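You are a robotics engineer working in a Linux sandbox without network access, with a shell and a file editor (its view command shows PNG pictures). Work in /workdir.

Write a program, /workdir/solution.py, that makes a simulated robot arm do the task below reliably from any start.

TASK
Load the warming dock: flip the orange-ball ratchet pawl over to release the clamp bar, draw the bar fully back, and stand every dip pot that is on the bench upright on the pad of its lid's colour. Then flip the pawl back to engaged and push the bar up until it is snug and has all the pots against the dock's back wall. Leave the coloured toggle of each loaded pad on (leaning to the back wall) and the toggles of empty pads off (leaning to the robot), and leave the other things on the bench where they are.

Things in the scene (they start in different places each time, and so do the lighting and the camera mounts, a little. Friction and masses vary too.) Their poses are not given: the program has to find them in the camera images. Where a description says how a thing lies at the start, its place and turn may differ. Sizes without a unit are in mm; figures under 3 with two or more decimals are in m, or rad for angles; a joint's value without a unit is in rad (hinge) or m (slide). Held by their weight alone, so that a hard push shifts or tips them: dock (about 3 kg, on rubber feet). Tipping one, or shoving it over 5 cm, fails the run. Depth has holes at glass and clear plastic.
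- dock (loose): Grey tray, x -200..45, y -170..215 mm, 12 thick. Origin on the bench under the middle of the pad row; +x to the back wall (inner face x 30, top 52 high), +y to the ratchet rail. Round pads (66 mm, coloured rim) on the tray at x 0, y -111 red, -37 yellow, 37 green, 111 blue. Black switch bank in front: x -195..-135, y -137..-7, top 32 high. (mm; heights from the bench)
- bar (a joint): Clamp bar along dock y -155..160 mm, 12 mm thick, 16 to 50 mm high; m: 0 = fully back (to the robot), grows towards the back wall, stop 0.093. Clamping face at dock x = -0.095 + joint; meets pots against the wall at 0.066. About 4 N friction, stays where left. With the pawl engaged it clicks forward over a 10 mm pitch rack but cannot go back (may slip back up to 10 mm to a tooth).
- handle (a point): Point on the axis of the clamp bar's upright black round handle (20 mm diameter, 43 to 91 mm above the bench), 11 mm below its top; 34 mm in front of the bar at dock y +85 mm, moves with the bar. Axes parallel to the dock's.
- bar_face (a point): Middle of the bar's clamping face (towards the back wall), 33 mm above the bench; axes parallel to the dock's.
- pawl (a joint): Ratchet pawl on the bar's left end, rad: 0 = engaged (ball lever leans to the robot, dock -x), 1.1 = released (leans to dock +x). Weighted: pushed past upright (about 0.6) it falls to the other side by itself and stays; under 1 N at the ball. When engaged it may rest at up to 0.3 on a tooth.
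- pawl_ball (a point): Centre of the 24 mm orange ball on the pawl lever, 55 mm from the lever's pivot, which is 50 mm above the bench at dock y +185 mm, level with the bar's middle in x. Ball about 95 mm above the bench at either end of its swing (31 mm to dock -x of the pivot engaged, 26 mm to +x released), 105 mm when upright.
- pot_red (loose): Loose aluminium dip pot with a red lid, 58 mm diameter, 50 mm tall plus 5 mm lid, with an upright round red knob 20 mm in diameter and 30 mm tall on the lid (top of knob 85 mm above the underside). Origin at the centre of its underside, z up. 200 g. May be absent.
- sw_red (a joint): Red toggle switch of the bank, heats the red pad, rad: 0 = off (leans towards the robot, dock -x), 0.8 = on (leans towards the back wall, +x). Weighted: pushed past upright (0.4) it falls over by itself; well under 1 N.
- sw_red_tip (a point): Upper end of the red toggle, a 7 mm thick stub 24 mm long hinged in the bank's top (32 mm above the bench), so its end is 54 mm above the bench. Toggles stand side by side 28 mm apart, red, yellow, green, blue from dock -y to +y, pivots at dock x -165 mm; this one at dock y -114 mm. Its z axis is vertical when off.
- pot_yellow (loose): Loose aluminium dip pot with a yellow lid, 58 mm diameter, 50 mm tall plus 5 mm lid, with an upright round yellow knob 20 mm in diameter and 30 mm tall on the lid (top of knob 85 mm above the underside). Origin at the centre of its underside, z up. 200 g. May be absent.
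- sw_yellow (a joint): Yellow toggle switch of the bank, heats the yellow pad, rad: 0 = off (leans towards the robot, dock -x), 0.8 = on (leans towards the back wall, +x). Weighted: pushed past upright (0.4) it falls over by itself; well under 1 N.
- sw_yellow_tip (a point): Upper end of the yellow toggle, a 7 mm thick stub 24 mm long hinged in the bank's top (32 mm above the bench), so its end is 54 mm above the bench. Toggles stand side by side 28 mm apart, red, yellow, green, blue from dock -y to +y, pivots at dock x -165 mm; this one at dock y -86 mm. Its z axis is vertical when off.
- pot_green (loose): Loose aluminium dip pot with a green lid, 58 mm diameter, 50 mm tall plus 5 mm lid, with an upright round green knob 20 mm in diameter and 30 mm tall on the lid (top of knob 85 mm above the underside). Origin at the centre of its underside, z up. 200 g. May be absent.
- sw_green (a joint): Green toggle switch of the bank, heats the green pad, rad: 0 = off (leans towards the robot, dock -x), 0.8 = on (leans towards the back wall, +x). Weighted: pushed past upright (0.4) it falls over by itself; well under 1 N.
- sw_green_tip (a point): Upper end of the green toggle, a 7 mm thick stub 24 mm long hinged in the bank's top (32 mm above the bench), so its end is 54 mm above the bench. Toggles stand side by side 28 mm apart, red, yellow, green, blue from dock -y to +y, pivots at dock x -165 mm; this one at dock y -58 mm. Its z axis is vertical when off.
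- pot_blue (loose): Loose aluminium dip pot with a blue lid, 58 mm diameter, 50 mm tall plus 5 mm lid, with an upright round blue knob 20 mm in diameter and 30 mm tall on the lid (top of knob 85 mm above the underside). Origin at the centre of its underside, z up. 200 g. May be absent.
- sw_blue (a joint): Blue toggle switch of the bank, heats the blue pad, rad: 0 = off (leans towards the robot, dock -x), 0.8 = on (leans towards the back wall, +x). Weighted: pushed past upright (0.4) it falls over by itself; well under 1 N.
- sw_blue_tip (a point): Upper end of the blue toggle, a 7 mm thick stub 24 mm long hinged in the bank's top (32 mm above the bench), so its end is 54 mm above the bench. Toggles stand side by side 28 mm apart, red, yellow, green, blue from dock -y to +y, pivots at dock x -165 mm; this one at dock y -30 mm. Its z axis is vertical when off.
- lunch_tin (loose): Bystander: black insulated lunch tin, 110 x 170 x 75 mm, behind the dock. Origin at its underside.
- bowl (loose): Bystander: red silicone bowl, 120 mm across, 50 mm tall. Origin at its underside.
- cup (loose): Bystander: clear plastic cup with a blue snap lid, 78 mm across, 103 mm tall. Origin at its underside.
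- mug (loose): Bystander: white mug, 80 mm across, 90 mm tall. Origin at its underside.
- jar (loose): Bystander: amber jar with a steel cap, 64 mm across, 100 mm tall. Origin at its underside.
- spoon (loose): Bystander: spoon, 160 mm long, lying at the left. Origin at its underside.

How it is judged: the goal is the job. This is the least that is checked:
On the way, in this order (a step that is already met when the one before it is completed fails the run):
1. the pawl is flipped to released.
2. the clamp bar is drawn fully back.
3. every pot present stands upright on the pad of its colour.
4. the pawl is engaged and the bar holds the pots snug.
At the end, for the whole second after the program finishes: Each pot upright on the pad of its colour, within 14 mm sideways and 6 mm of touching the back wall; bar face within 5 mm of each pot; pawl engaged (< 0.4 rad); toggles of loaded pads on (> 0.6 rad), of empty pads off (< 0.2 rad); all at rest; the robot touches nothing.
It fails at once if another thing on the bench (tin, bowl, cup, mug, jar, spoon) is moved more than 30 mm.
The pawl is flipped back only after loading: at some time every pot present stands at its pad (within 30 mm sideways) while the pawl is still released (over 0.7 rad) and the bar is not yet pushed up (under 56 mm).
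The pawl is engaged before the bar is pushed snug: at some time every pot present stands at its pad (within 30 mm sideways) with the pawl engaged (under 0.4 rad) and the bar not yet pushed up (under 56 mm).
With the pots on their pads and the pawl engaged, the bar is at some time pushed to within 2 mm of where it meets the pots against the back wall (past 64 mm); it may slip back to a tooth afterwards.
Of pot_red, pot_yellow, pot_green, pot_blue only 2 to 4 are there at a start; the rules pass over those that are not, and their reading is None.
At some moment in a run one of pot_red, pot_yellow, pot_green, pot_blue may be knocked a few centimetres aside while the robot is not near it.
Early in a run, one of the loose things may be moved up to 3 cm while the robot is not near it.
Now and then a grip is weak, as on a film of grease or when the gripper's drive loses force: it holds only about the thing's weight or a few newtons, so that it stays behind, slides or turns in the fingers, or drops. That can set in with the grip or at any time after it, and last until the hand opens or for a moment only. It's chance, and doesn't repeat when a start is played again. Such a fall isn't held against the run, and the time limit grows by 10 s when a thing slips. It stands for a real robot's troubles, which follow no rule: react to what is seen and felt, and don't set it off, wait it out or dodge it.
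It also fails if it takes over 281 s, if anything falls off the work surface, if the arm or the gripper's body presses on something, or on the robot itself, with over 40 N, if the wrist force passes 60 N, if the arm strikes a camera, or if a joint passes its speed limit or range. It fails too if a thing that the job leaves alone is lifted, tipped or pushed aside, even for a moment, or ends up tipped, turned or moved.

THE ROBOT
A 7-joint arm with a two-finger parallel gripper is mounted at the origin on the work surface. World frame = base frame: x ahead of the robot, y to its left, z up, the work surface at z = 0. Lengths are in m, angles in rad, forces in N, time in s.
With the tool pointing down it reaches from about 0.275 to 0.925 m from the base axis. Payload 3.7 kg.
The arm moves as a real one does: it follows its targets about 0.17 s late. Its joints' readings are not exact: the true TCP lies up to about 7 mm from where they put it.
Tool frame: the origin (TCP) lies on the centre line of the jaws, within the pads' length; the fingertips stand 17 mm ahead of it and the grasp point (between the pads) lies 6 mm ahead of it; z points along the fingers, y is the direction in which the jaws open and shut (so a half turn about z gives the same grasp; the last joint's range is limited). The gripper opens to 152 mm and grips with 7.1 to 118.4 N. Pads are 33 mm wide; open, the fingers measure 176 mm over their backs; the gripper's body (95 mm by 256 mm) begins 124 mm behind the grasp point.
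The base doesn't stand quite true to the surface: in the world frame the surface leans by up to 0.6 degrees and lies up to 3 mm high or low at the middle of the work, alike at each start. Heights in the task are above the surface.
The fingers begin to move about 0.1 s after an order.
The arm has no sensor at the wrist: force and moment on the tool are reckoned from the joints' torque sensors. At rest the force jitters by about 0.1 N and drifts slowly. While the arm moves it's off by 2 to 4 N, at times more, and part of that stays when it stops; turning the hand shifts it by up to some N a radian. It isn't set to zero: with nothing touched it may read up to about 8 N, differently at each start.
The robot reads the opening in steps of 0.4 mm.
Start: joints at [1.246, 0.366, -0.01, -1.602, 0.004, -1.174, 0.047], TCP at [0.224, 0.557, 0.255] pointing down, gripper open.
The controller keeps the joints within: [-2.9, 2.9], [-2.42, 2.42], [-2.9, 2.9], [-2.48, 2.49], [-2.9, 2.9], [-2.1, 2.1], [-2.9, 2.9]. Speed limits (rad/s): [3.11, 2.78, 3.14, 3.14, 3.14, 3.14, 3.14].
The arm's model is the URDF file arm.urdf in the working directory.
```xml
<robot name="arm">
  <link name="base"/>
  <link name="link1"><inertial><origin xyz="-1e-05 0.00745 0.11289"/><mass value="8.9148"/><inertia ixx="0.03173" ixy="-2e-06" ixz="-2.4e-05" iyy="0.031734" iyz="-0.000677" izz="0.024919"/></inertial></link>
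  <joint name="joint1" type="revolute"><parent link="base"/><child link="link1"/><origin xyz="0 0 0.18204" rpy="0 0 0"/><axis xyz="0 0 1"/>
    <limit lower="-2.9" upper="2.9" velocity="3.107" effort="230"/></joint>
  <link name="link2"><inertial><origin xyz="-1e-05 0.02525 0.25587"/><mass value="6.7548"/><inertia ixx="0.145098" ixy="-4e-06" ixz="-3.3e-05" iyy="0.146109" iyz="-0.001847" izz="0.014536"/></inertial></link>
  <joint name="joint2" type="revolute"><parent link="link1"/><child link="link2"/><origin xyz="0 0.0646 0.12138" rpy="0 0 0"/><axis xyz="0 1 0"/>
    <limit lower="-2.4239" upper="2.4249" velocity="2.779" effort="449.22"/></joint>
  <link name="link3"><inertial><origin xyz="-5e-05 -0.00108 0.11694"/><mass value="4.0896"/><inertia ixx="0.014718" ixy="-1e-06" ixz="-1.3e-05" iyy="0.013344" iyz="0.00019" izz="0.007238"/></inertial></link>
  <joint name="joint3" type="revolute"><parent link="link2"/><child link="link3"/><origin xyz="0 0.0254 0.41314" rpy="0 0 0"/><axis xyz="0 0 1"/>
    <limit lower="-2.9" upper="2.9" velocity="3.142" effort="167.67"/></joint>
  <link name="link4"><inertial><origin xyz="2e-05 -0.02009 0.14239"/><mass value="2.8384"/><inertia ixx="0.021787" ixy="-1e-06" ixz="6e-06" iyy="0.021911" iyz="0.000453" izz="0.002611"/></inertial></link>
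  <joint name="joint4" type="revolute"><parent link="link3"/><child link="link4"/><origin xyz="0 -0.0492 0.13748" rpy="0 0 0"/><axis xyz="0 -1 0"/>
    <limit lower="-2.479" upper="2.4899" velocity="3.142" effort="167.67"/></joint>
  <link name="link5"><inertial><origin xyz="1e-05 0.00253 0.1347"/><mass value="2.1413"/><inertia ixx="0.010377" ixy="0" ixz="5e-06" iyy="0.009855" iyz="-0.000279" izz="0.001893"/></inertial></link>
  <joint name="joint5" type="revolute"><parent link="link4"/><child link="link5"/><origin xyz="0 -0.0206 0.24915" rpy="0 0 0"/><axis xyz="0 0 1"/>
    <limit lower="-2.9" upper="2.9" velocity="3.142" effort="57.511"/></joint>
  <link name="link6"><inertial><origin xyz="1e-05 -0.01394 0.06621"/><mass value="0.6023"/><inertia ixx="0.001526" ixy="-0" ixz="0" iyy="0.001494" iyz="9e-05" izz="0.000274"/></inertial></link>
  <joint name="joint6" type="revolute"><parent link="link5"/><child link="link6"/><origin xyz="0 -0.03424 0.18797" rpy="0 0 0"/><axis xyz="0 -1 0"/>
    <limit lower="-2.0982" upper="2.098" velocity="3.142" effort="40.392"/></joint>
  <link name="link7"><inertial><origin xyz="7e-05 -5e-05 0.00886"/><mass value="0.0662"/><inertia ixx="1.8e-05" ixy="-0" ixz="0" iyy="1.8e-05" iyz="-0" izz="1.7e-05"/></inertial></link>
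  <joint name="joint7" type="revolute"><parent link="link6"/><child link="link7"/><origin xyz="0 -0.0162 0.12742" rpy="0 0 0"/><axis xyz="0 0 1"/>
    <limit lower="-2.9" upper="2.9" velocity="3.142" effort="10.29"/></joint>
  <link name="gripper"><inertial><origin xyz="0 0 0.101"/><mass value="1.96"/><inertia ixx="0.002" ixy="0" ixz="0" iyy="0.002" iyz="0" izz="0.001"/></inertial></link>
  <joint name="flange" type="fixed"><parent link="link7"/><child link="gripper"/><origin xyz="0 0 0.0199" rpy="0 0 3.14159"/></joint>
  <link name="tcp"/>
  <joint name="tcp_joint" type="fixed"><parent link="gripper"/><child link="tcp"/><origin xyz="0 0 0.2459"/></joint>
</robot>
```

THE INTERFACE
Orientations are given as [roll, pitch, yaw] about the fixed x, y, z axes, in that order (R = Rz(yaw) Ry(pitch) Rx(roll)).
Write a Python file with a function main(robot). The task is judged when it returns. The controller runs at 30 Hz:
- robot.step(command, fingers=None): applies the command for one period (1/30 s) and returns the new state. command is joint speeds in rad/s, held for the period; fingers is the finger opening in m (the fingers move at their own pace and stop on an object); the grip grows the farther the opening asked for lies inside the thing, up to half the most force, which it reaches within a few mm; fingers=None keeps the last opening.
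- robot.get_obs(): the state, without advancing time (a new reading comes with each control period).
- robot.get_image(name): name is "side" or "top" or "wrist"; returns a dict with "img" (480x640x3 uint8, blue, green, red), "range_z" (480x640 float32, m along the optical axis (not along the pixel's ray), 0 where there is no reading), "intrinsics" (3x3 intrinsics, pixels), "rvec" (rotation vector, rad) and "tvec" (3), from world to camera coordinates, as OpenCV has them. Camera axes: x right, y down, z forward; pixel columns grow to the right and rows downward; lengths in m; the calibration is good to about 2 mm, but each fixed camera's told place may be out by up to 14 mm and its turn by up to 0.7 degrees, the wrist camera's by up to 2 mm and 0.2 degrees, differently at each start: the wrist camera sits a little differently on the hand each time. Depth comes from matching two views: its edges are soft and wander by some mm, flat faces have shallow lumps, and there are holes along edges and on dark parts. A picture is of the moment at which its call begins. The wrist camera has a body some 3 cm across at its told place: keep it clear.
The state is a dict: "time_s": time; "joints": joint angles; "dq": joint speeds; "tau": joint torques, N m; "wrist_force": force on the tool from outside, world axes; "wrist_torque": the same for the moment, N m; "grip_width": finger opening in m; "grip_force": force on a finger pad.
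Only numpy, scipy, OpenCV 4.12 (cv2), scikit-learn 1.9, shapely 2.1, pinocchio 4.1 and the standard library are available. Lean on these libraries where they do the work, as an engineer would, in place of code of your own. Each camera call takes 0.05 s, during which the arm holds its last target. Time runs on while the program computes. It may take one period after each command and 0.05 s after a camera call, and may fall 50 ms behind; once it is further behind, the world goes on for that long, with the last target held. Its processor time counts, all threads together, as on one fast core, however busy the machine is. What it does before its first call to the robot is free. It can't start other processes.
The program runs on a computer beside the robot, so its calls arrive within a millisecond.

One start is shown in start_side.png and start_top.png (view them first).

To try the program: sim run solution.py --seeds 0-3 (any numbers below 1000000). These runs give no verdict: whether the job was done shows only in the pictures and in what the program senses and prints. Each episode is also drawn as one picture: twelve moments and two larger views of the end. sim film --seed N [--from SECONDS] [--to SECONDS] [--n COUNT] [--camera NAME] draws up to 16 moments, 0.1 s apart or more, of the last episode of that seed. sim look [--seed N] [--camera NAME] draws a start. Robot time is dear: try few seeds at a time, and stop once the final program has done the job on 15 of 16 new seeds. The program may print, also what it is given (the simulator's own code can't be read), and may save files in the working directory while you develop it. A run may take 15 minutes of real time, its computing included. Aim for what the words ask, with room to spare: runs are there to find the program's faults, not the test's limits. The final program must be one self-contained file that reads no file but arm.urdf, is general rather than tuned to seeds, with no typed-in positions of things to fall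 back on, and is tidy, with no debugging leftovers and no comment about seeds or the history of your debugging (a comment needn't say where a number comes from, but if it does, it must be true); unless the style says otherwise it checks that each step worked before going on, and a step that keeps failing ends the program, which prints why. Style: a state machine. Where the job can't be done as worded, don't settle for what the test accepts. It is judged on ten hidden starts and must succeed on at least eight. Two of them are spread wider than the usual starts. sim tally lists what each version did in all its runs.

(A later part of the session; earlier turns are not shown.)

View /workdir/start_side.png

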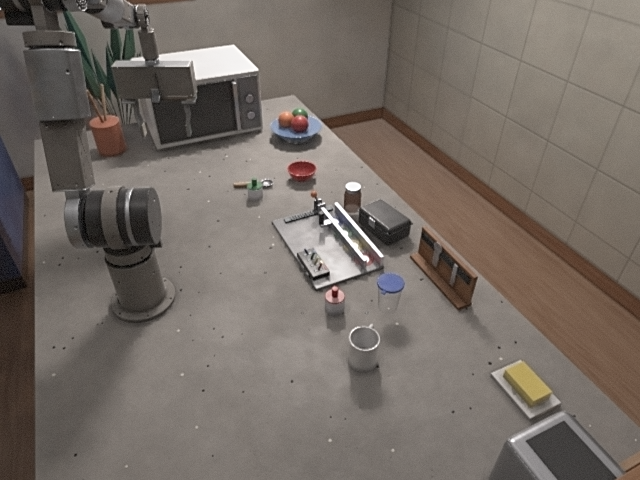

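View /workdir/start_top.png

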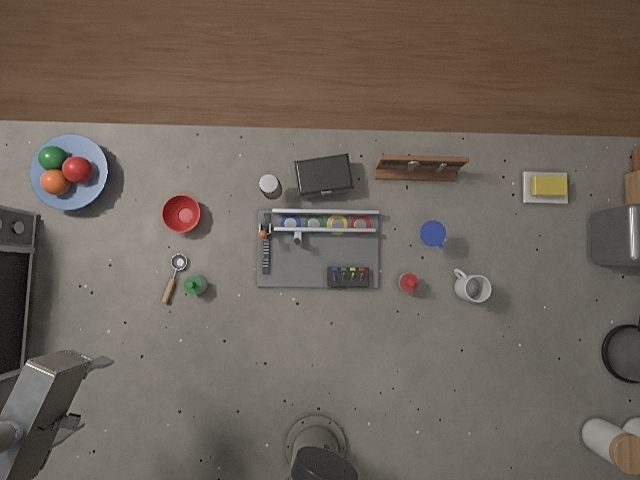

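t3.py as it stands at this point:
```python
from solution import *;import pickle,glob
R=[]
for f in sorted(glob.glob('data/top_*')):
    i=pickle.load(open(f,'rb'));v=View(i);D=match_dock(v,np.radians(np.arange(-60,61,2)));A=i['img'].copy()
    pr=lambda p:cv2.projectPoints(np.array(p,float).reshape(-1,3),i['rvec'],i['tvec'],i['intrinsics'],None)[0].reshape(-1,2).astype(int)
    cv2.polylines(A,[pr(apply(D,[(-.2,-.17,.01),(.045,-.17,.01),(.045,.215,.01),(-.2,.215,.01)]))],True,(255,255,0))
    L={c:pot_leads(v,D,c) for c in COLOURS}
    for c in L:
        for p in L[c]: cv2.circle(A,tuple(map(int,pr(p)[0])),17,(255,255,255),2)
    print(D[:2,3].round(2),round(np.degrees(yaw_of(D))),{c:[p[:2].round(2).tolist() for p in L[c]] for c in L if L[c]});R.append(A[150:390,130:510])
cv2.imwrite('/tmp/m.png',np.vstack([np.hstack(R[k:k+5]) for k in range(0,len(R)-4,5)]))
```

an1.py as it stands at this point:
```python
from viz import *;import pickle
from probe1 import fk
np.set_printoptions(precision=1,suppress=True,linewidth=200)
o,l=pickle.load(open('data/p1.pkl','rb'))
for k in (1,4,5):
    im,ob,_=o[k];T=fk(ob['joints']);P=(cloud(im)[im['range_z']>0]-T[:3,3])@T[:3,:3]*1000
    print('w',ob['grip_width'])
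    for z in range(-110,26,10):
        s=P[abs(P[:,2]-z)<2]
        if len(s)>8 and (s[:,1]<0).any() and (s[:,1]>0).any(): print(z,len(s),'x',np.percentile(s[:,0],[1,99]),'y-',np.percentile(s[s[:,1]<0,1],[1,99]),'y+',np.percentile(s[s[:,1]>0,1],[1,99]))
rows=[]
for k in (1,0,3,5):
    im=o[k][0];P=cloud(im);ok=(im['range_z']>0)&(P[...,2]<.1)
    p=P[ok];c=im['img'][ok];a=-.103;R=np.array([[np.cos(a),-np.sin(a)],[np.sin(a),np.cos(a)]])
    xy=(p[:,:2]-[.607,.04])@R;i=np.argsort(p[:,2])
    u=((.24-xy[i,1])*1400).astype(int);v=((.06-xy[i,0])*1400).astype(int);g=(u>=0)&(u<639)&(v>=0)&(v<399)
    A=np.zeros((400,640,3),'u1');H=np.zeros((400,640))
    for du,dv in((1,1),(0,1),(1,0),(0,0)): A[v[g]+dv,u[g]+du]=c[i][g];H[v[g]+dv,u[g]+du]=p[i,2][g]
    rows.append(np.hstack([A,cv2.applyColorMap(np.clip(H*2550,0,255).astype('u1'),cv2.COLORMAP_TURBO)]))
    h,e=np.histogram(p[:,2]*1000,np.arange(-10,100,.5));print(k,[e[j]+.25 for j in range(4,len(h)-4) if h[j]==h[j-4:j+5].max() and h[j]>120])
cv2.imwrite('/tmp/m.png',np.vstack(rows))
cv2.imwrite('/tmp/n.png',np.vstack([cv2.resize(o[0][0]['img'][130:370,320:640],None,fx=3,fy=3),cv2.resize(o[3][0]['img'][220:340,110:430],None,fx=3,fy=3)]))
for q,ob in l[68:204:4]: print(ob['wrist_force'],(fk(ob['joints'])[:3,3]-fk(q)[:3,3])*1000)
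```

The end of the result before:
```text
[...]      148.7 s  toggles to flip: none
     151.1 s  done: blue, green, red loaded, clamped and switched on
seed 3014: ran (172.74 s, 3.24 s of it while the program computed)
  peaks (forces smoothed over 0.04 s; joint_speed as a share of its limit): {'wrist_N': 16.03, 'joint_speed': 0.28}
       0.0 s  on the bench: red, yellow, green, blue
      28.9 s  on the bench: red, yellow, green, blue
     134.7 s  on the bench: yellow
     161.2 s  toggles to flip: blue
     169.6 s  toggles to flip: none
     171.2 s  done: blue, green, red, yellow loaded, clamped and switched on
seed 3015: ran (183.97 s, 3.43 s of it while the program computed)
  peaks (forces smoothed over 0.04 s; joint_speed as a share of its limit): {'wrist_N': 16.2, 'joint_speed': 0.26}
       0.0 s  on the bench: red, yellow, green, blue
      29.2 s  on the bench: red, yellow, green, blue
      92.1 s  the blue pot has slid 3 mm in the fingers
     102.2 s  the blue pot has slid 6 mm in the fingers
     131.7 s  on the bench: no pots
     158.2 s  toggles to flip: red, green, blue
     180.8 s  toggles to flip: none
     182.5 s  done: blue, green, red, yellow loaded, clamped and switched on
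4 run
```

```bash
cd /workdir; for s in $(seq 3000 3015); do sim look --seed $s --camera top; done > looks.txt; python3 - <<'E'
import cv2,numpy as np,glob,re
W=[];T=[];L=[l.split()[-1] for l in open('looks.txt')]
for k,s in enumerate(range(3000,3016)):
    i=cv2.imread(glob.glob(f'pics/film_*_{s}.png')[0]);w=i[690:960,40:490].copy();cv2.putText(w,str(s),(130,240),0,.7,(255,255,255),2);W.append(w)
    a=cv2.resize(cv2.imread(L[k]),(600,450));t=cv2.addWeighted(a,.5,i[675:1125,600:],.5,0)[110:370,100:520];T.append(t)
g=lambda R:np.vstack([np.hstack(R[k:k+4]) for k in range(0,16,4)])
cv2.imwrite('/tmp/m.png',g(W));cv2.imwrite('/tmp/n.png',g(T))
txt=''.join(open(f).read() for f in ['f1.txt']+sorted(glob.glob('f_3*.txt')))
for b in re.split(r'(?=seed \d+: )',txt)[1:]:
    ls=[l for l in b.split('\n') if ' s  bar' in l];print(b[:9],[l.count(' at ') for l in ls],ls[-1].strip())
E
sim tally; md5sum solution.py
```

View /tmp/m.png

View /tmp/n.png

```text
seed 3000 [0, 0, 0, 0, 1, 2, 3, 4, 4, 4, 4, 4] 164.6 s  bar 67.0 mm, pawl 0.08 rad, blue at +0.8 +0.2 mm, green at +0.8 +0.2 mm, red at +0.2 +2.1 mm, yellow at +0.6 +0.1 mm
seed 3001 [0, 0, 0, 0, 1, 2, 3, 4, 4, 4, 4, 4] 183.3 s  bar 67.0 mm, pawl 0.08 rad, blue at +0.9 -0.4 mm, green at +0.6 +0.3 mm, red at +0.6 +1.8 mm, yellow at +0.4 +0.2 mm
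seed 3002 [0, 0, 0, 0, 1, 2, 2, 2, 2, 2] 121.2 s  bar 67.0 mm, pawl 0.09 rad, blue at +0.7 +0.3 mm, yellow at +0.6 +1.2 mm
seed 3003 [0, 0, 0, 0, 1, 2, 3, 4, 4, 4, 4, 4] 177.8 s  bar 66.9 mm, pawl 0.08 rad, blue at +0.5 +0.9 mm, green at +0.8 +1.5 mm, red at +1.1 +1.3 mm, yellow at +0.9 +1.9 mm
seed 3004 [0, 0, 0, 0, 1, 2, 3, 4, 4, 4, 4, 4] 169.2 s  bar 66.5 mm, pawl 0.08 rad, blue at +0.6 +0.9 mm, green at +0.4 +1.3 mm, red at +0.9 +1.9 mm, yellow at +0.4 +0.2 mm
seed 3005 [0, 0, 0, 0, 1, 2, 3, 3, 3, 3, 3] 160.2 s  bar 67.8 mm, pawl 0.07 rad, blue at +0.7 +0.3 mm, red at +0.6 +1.5 mm, yellow at +0.6 -0.5 mm
seed 3006 [0, 0, 0, 0, 1, 2, 2, 2, 2, 2] 134.9 s  bar 67.1 mm, pawl 0.08 rad, blue at +0.8 +1.4 mm, green at +0.7 +0.9 mm
seed 3007 [0, 0, 0, 0, 1, 2, 3, 3, 3, 3, 3] 155.0 s  bar 67.7 mm, pawl 0.07 rad, blue at +1.3 +1.2 mm, red at +1.1 +2.4 mm, yellow at +1.2 +2.3 mm
seed 3008 [0, 0, 0, 0, 1, 2, 2, 2, 2, 2] 121.4 s  bar 67.1 mm, pawl 0.09 rad, blue at +1.0 -0.8 mm, red at +0.5 +0.7 mm
seed 3009 [0, 0, 0, 0, 1, 2, 2, 2, 2, 2] 131.2 s  bar 67.2 mm, pawl 0.09 rad, red at +0.6 +1.6 mm, yellow at +0.6 +1.5 mm
seed 3010 [0, 0, 0, 0, 1, 2, 3, 4, 4, 4, 4, 4] 164.6 s  bar 67.6 mm, pawl 0.07 rad, blue at +0.9 +1.4 mm, green at +0.8 +1.3 mm, red at +0.6 +2.4 mm, yellow at +0.6 +2.7 mm
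seed 3011 [0, 0, 0, 0, 1, 2, 3, 3, 3, 3, 3] 161.5 s  bar 67.5 mm, pawl 0.08 rad, blue at +1.1 +1.4 mm, red at +0.7 +2.6 mm, yellow at +0.9 +2.2 mm
seed 3012 [0, 0, 0, 0, 1, 2, 3, 3, 3, 3, 3] 138.6 s  bar 67.5 mm, pawl 0.07 rad, blue at +1.0 +0.9 mm, green at +0.8 +1.1 mm, yellow at +0.7 +2.5 mm
seed 3013 [0, 0, 0, 0, 1, 2, 3, 3, 3, 3, 3] 151.1 s  bar 67.4 mm, pawl 0.06 rad, blue at +0.6 +3.1 mm, green at +0.8 +3.2 mm, red at +1.0 +3.6 mm
seed 3014 [0, 0, 0, 0, 1, 2, 3, 4, 4, 4, 4, 4] 171.2 s  bar 67.4 mm, pawl 0.07 rad, blue at +0.9 +2.5 mm, green at +0.6 +2.5 mm, red at +0.7 +3.3 mm, yellow at +0.6 +3.3 mm
seed 3015 [0, 0, 0, 0, 1, 2, 3, 4, 4, 4, 4, 4] 182.5 s  bar 66.9 mm, pawl 0.09 rad, blue at +0.7 -0.3 mm, green at +0.4 +0.7 mm, red at +0.5 +2.3 mm, yellow at +0.4 +2.0 mm
versions 1-2: 2 runs
version 3, dev.py: 1 runs, on seeds 0; peak wrist force 14 N, highest fall 0 mm, largest shift of a thing to be left alone 0 mm
version 4, dev.py: 1 runs, on seeds 0; peak wrist force 16 N, highest fall 0 mm, largest shift of a thing to be left alone 0 mm
version 5, dev.py: 4 runs, on seeds 1-4; peak wrist force 18 N, highest fall 0 mm, largest shift of a thing to be left alone 0 mm
version 6, probe2.py: 30 runs, on seeds 100-129; peak wrist force 0 N, highest fall 0 mm, largest shift of a thing to be left alone 0 mm
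version 7, dev.py: 1 runs, on seeds 7; peak wrist force 42 N, highest fall 8 mm, largest shift of a thing to be left alone 0 mm
version 8, dev.py: 2 runs, on seeds 5-6; peak wrist force 16 N, highest fall 29 mm, largest shift of a thing to be left alone 0 mm
version 9, dev.py: 2 runs, on seeds 5-6; peak wrist force 17 N, highest fall 23 mm, largest shift of a thing to be left alone 0 mm
version 10, solution.py: 8 runs, on seeds 1000-1007; peak wrist force 38 N, highest fall 0 mm, largest shift of a thing to be left alone 3 mm
version 11, dev.py: 2 runs, on seeds 1006-1007; peak wrist force 18 N, highest fall 0 mm, largest shift of a thing to be left alone 0 mm
version 12, solution.py: 4 runs, on seeds 2000-2003; peak wrist force 42 N, highest fall 0 mm, largest shift of a thing to be left alone 0 mm
version 13, dev.py: 2 runs, on seeds 2000,2003; peak wrist force 22 N, highest fall 0 mm, largest shift of a thing to be left alone 0 mm
version 14, solution.py as it stands: 16 runs, on seeds 3000-3015; peak wrist force 27 N, highest fall 0 mm, largest shift of a thing to be left alone 82 mm
cc3091722d367067991cd535041bfac2  solution.py
```

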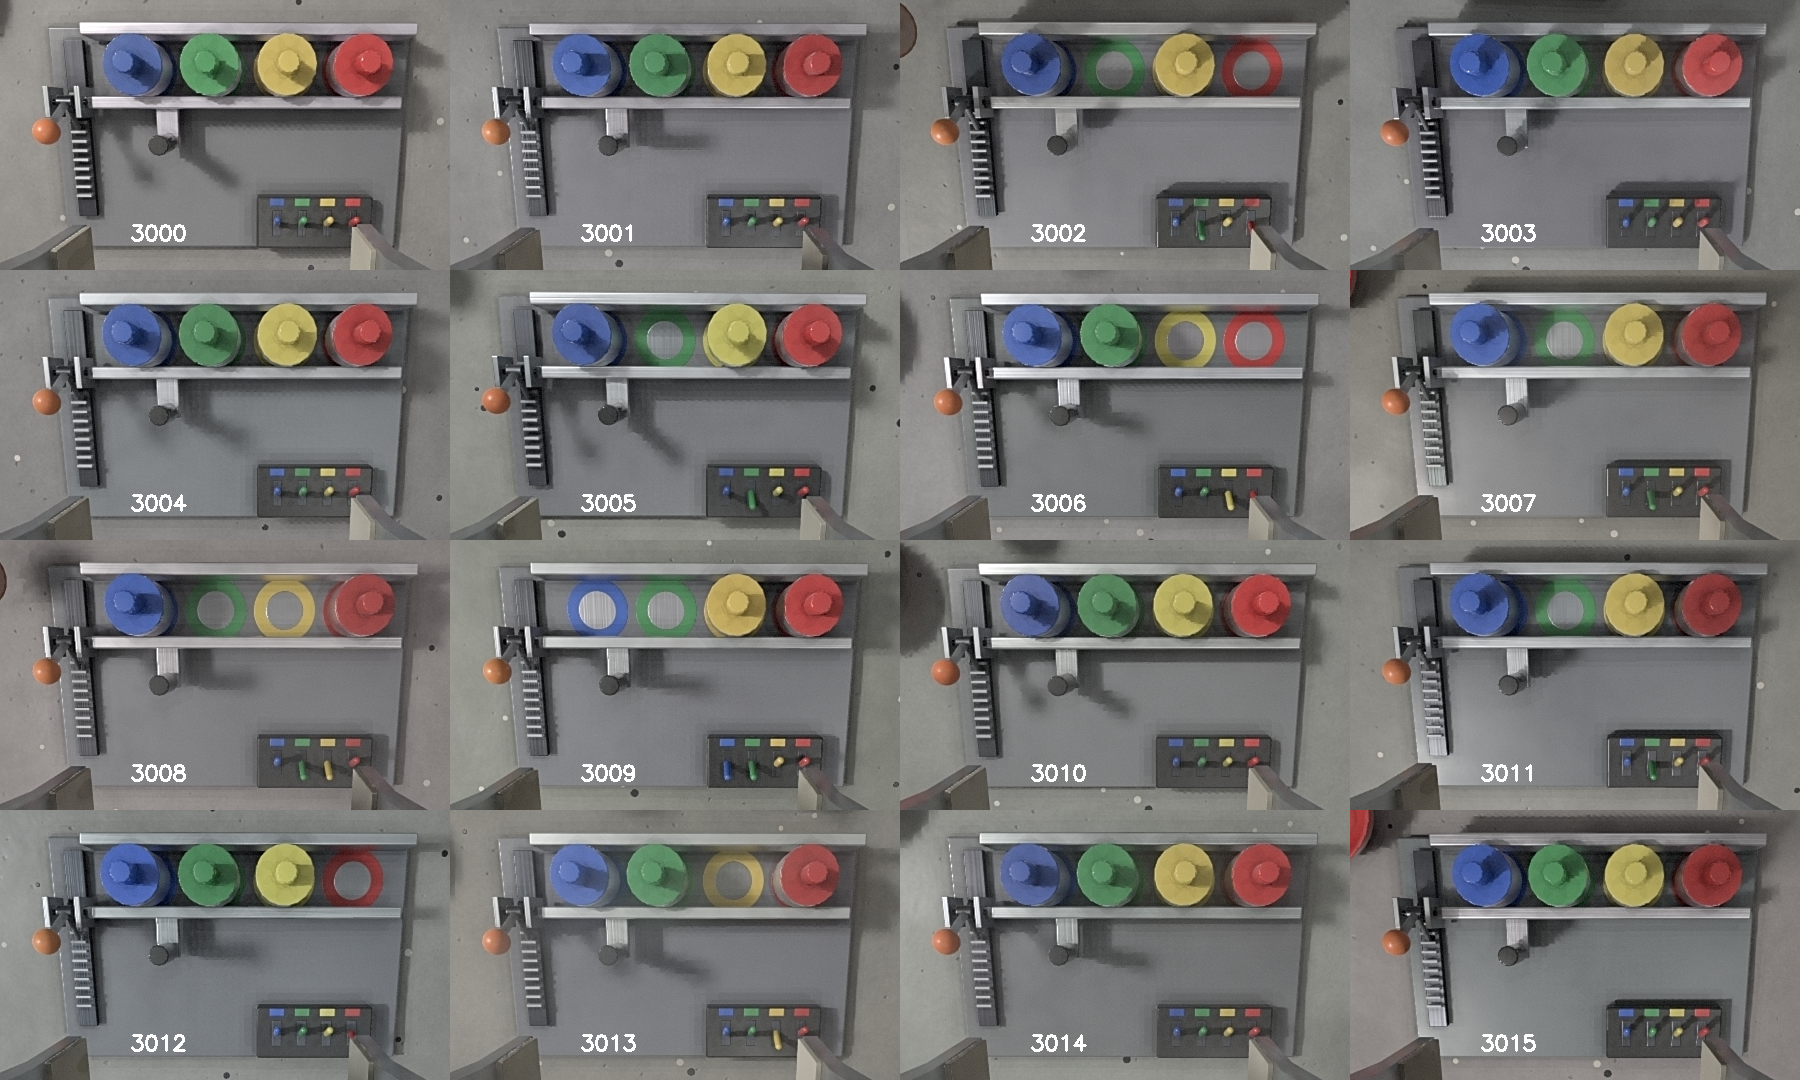

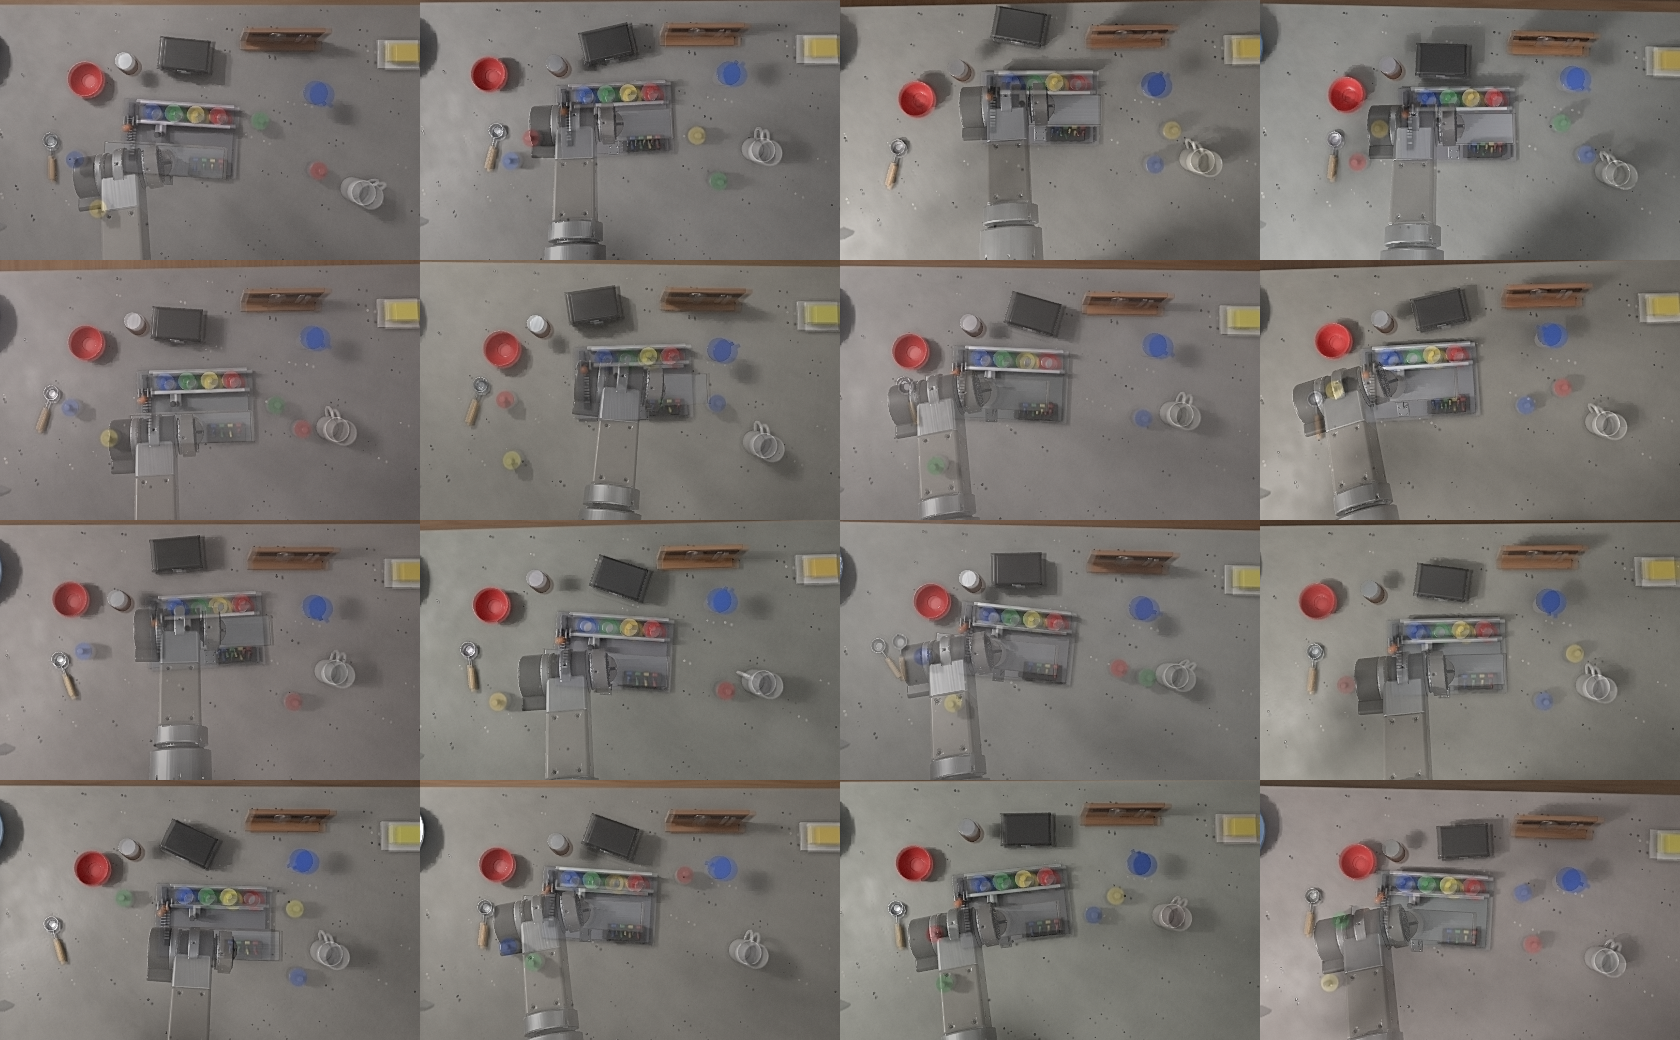

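```bash
cd /workdir; f=$(sim film --seed 3010 --from 0 --to 126 --n 16 --camera top | awk '{print $NF}'); cp $f /tmp/m.png
```

View /tmp/m.png

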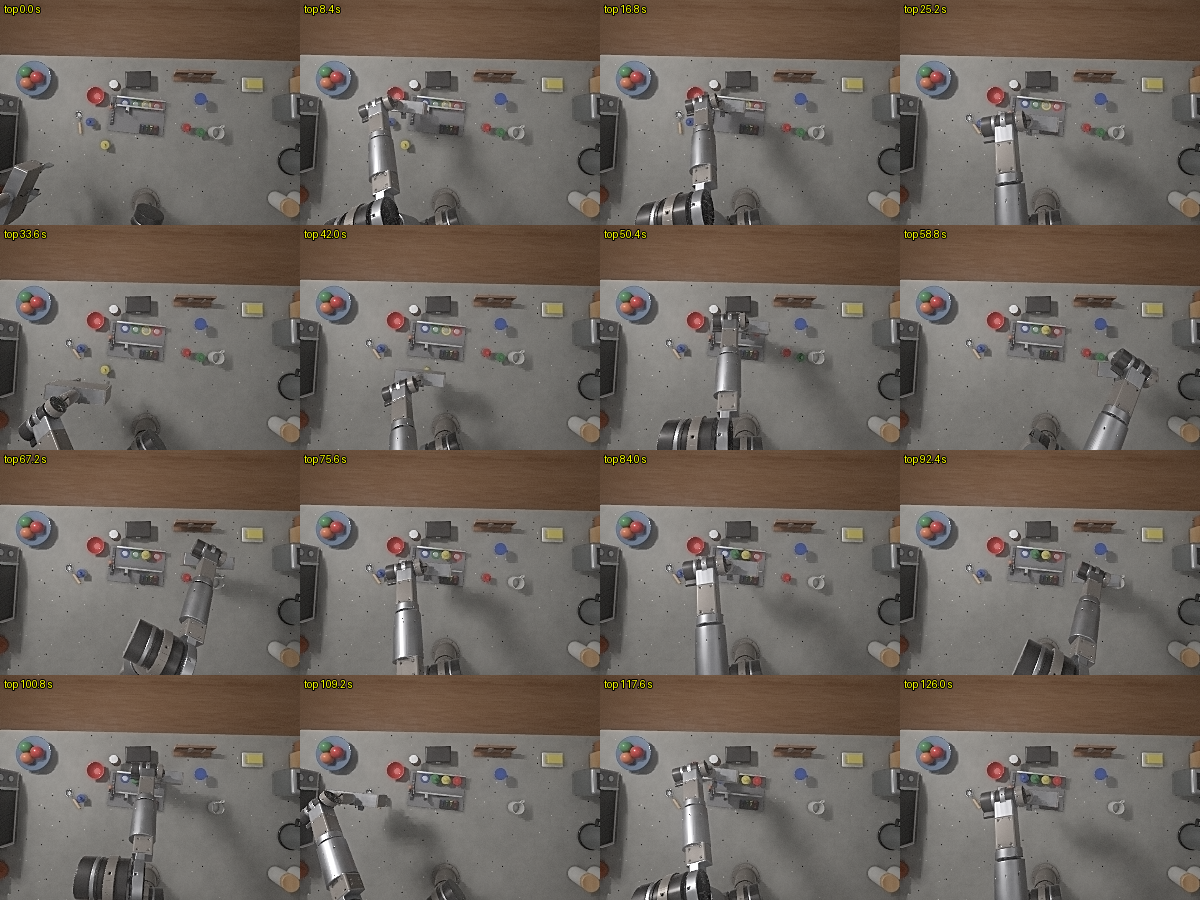

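```bash
cd /workdir; f=$(sim film --seed 3010 --from 23.5 --to 31 --n 16 --camera side | awk '{print $NF}'); python3 -c "
import cv2,numpy as np
i=cv2.imread('$f');h,w=i.shape[0]//4,i.shape[1]//4
cv2.imwrite('/tmp/m.png',np.vstack([np.hstack([cv2.resize(i[r*h:r*h+h*6//10,c*w:c*w+w*2//3],None,fx=2,fy=2,interpolation=cv2.INTER_CUBIC) for c in range(4)]) for r in range(4)]))"; f=$(sim film --seed 3010 --from 25 --to 31 --n 16 --camera wrist | awk '{print $NF}'); cp $f /tmp/n.png
```

View /tmp/m.png

View /tmp/n.png

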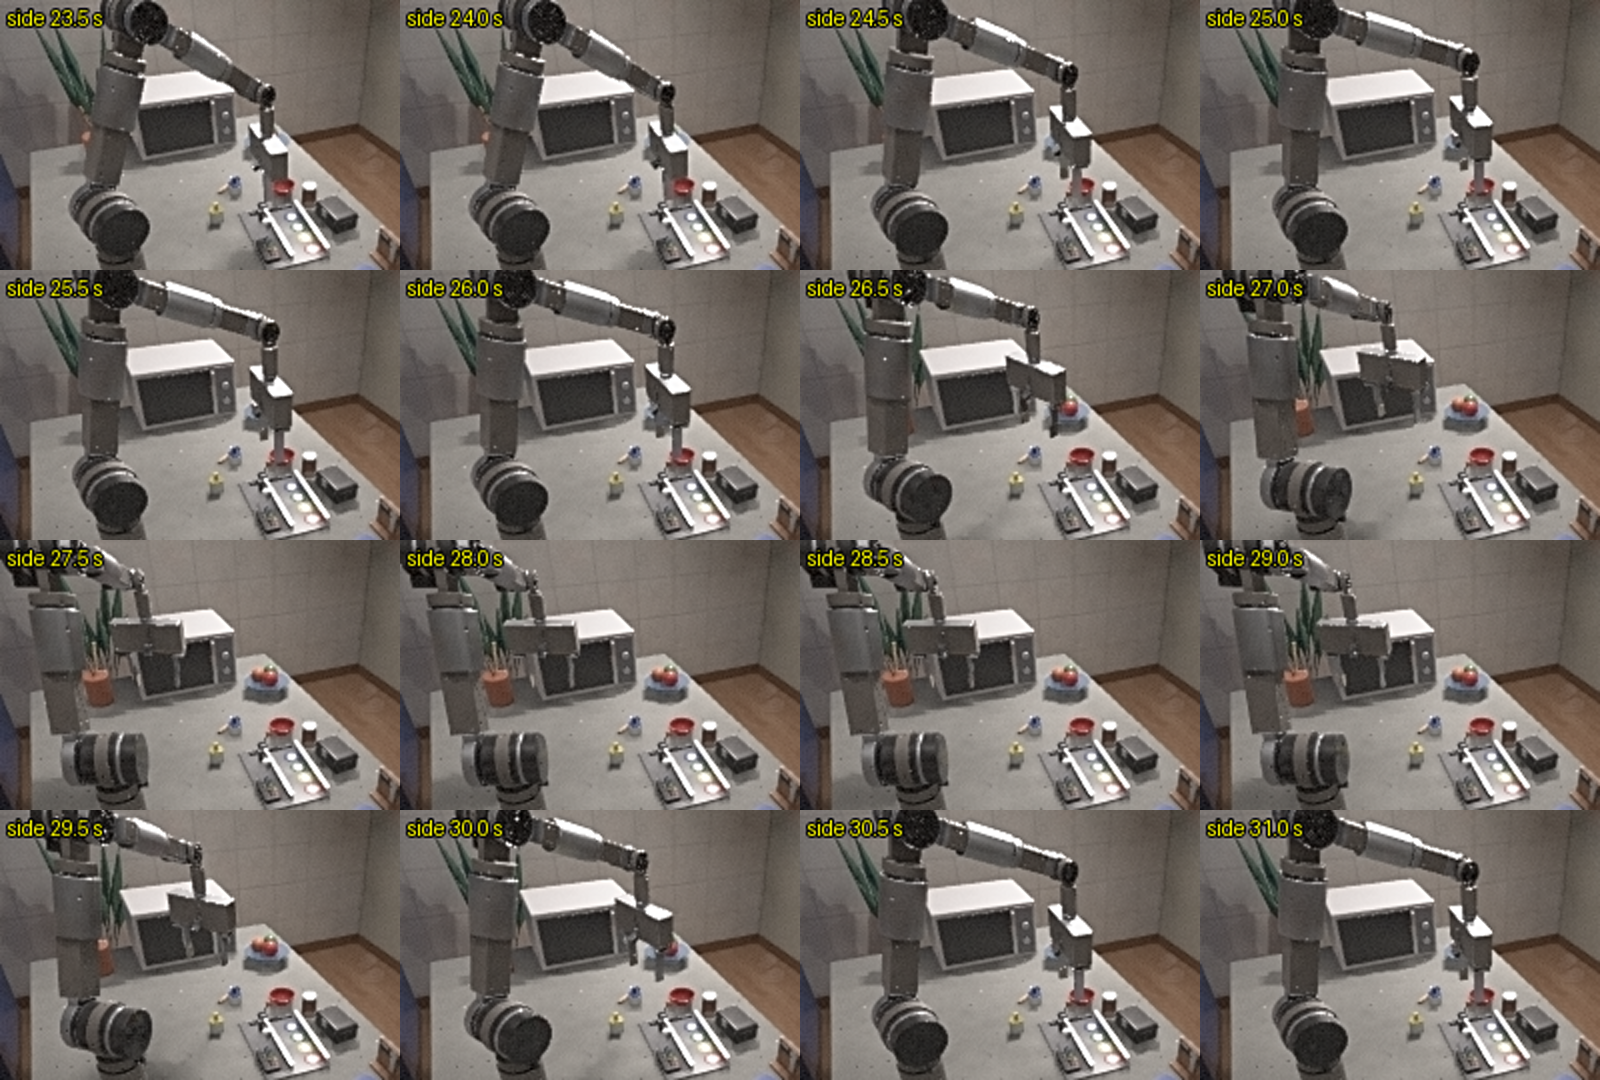

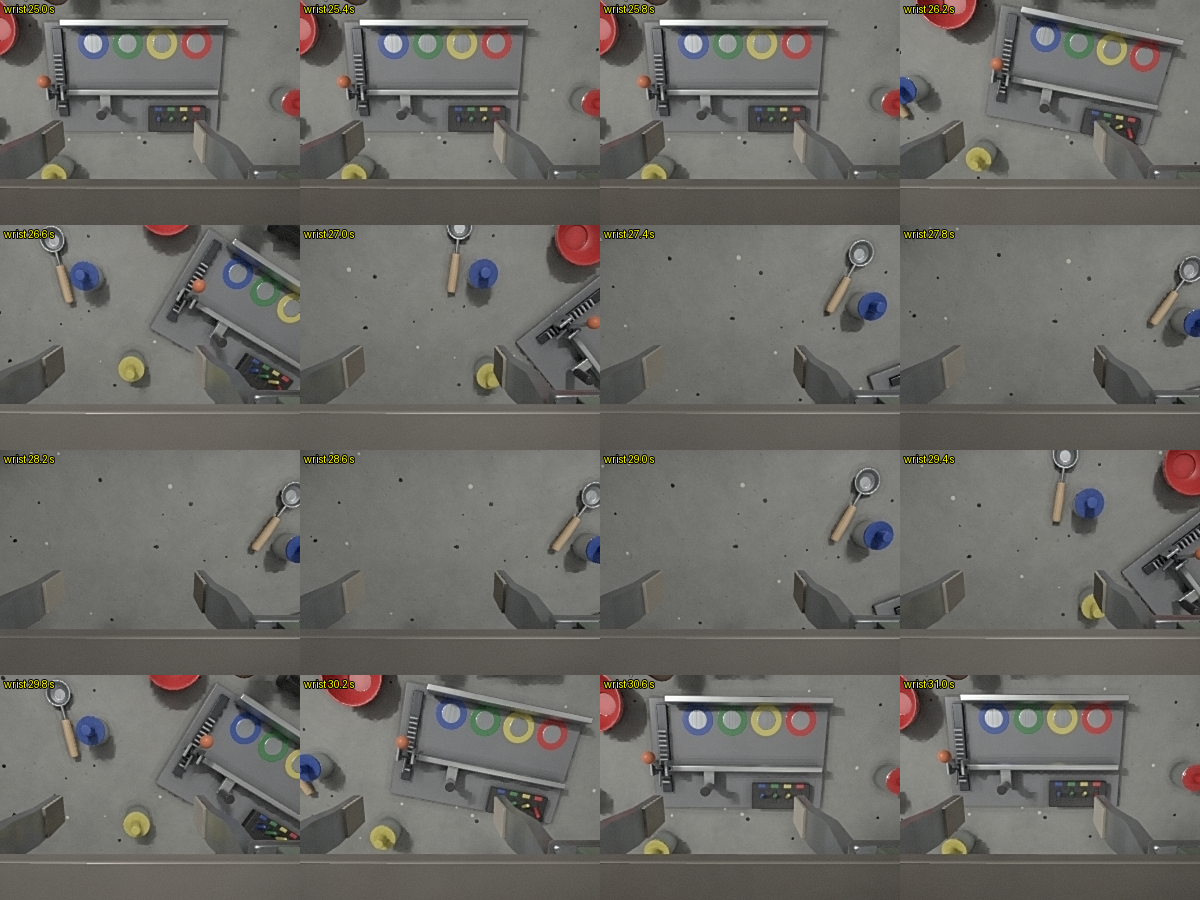

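```bash
cd /workdir; f=$(sim film --seed 3010 --from 16 --to 23.5 --n 16 --camera side | awk '{print $NF}'); python3 -c "
import cv2,numpy as np,glob
i=cv2.imread('$f');h,w=i.shape[0]//4,i.shape[1]//4
cv2.imwrite('/tmp/m.png',np.vstack([np.hstack([cv2.resize(i[r*h:r*h+h*6//10,c*w:c*w+w*2//3],None,fx=2,fy=2,interpolation=cv2.INTER_CUBIC) for c in range(4)]) for r in range(4)]))"
python3 - <<'E'
import subprocess,cv2,numpy as np,re,glob
txt=''.join(open(f).read() for f in ['f1.txt']+sorted(glob.glob('f_3*.txt')));T=[]
for s,t in re.findall(r'seed (\d+): ran \(([\d.]+)',txt):
    f=subprocess.check_output(f'sim film --seed {s} --from 0 --to {float(t)-.3} --n 2 --camera top',shell=True,text=True).split()[-1]
    i=cv2.imread(f);w=i.shape[1]//2;T.append(cv2.resize(cv2.addWeighted(i[:,:w],.5,i[:,w:],.5,0),(600,450))[110:370,100:520])
cv2.imwrite('/tmp/n.png',np.vstack([np.hstack(T[k:k+4]) for k in range(0,16,4)]))
E
```

View /tmp/m.png

View /tmp/n.png

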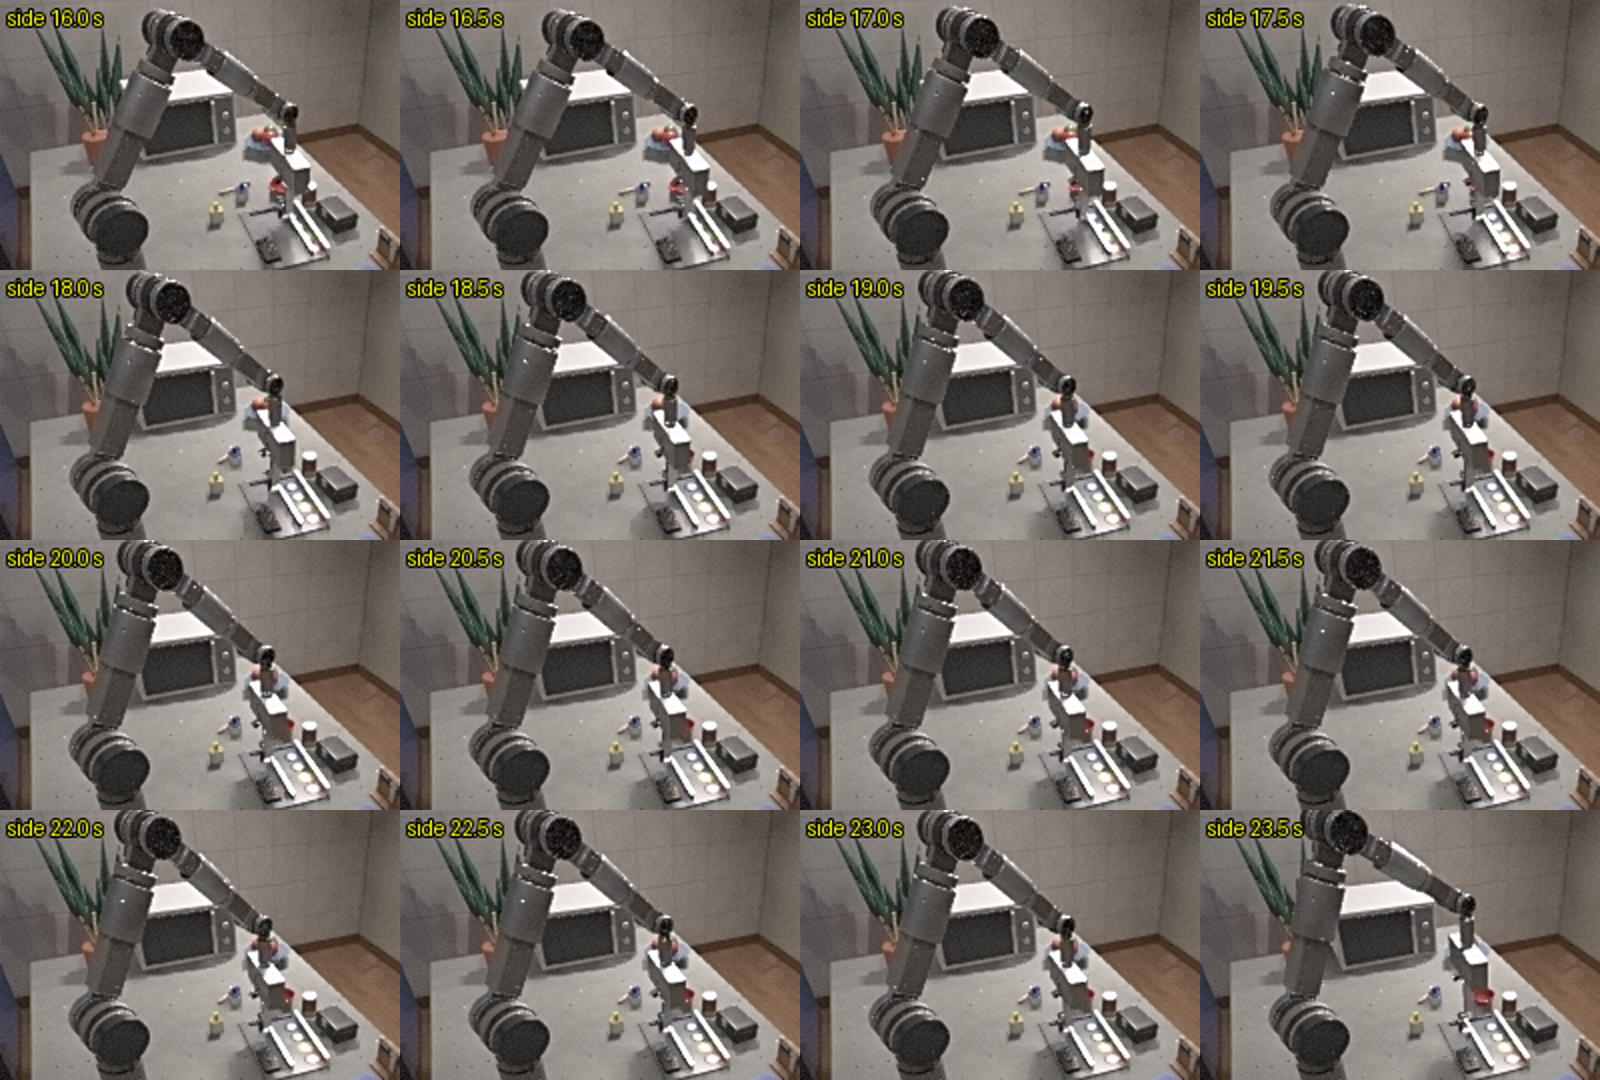

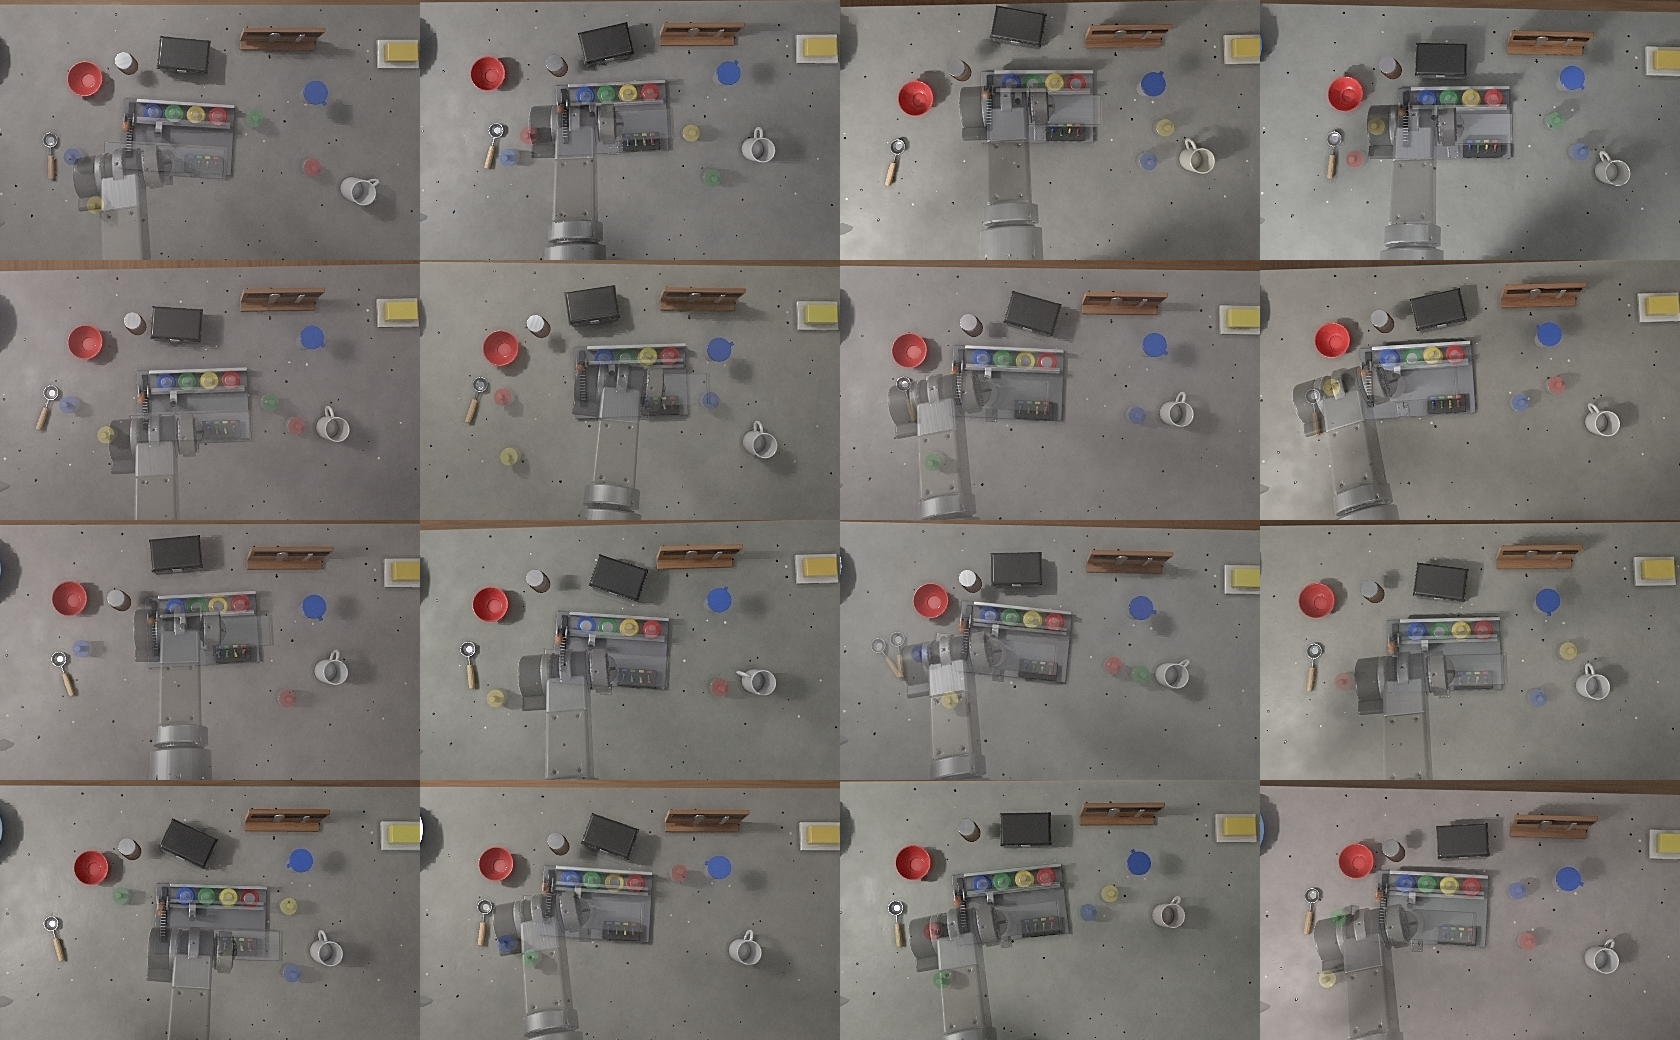

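```bash
cd /workdir; rm -rf data old __pycache__ probe?.py hook*.py t?.py an1.py viz.py fl.py pk.py ed.py dev.py prev.py f1.txt f_*.txt looks.txt; ls; md5sum solution.py; grep -n -i -E "seed|debug|pickle|open\(" solution.py
```

```text
arm.urdf
pics
solution.py
start_side.png
start_top.png
cc3091722d367067991cd535041bfac2  solution.py
```

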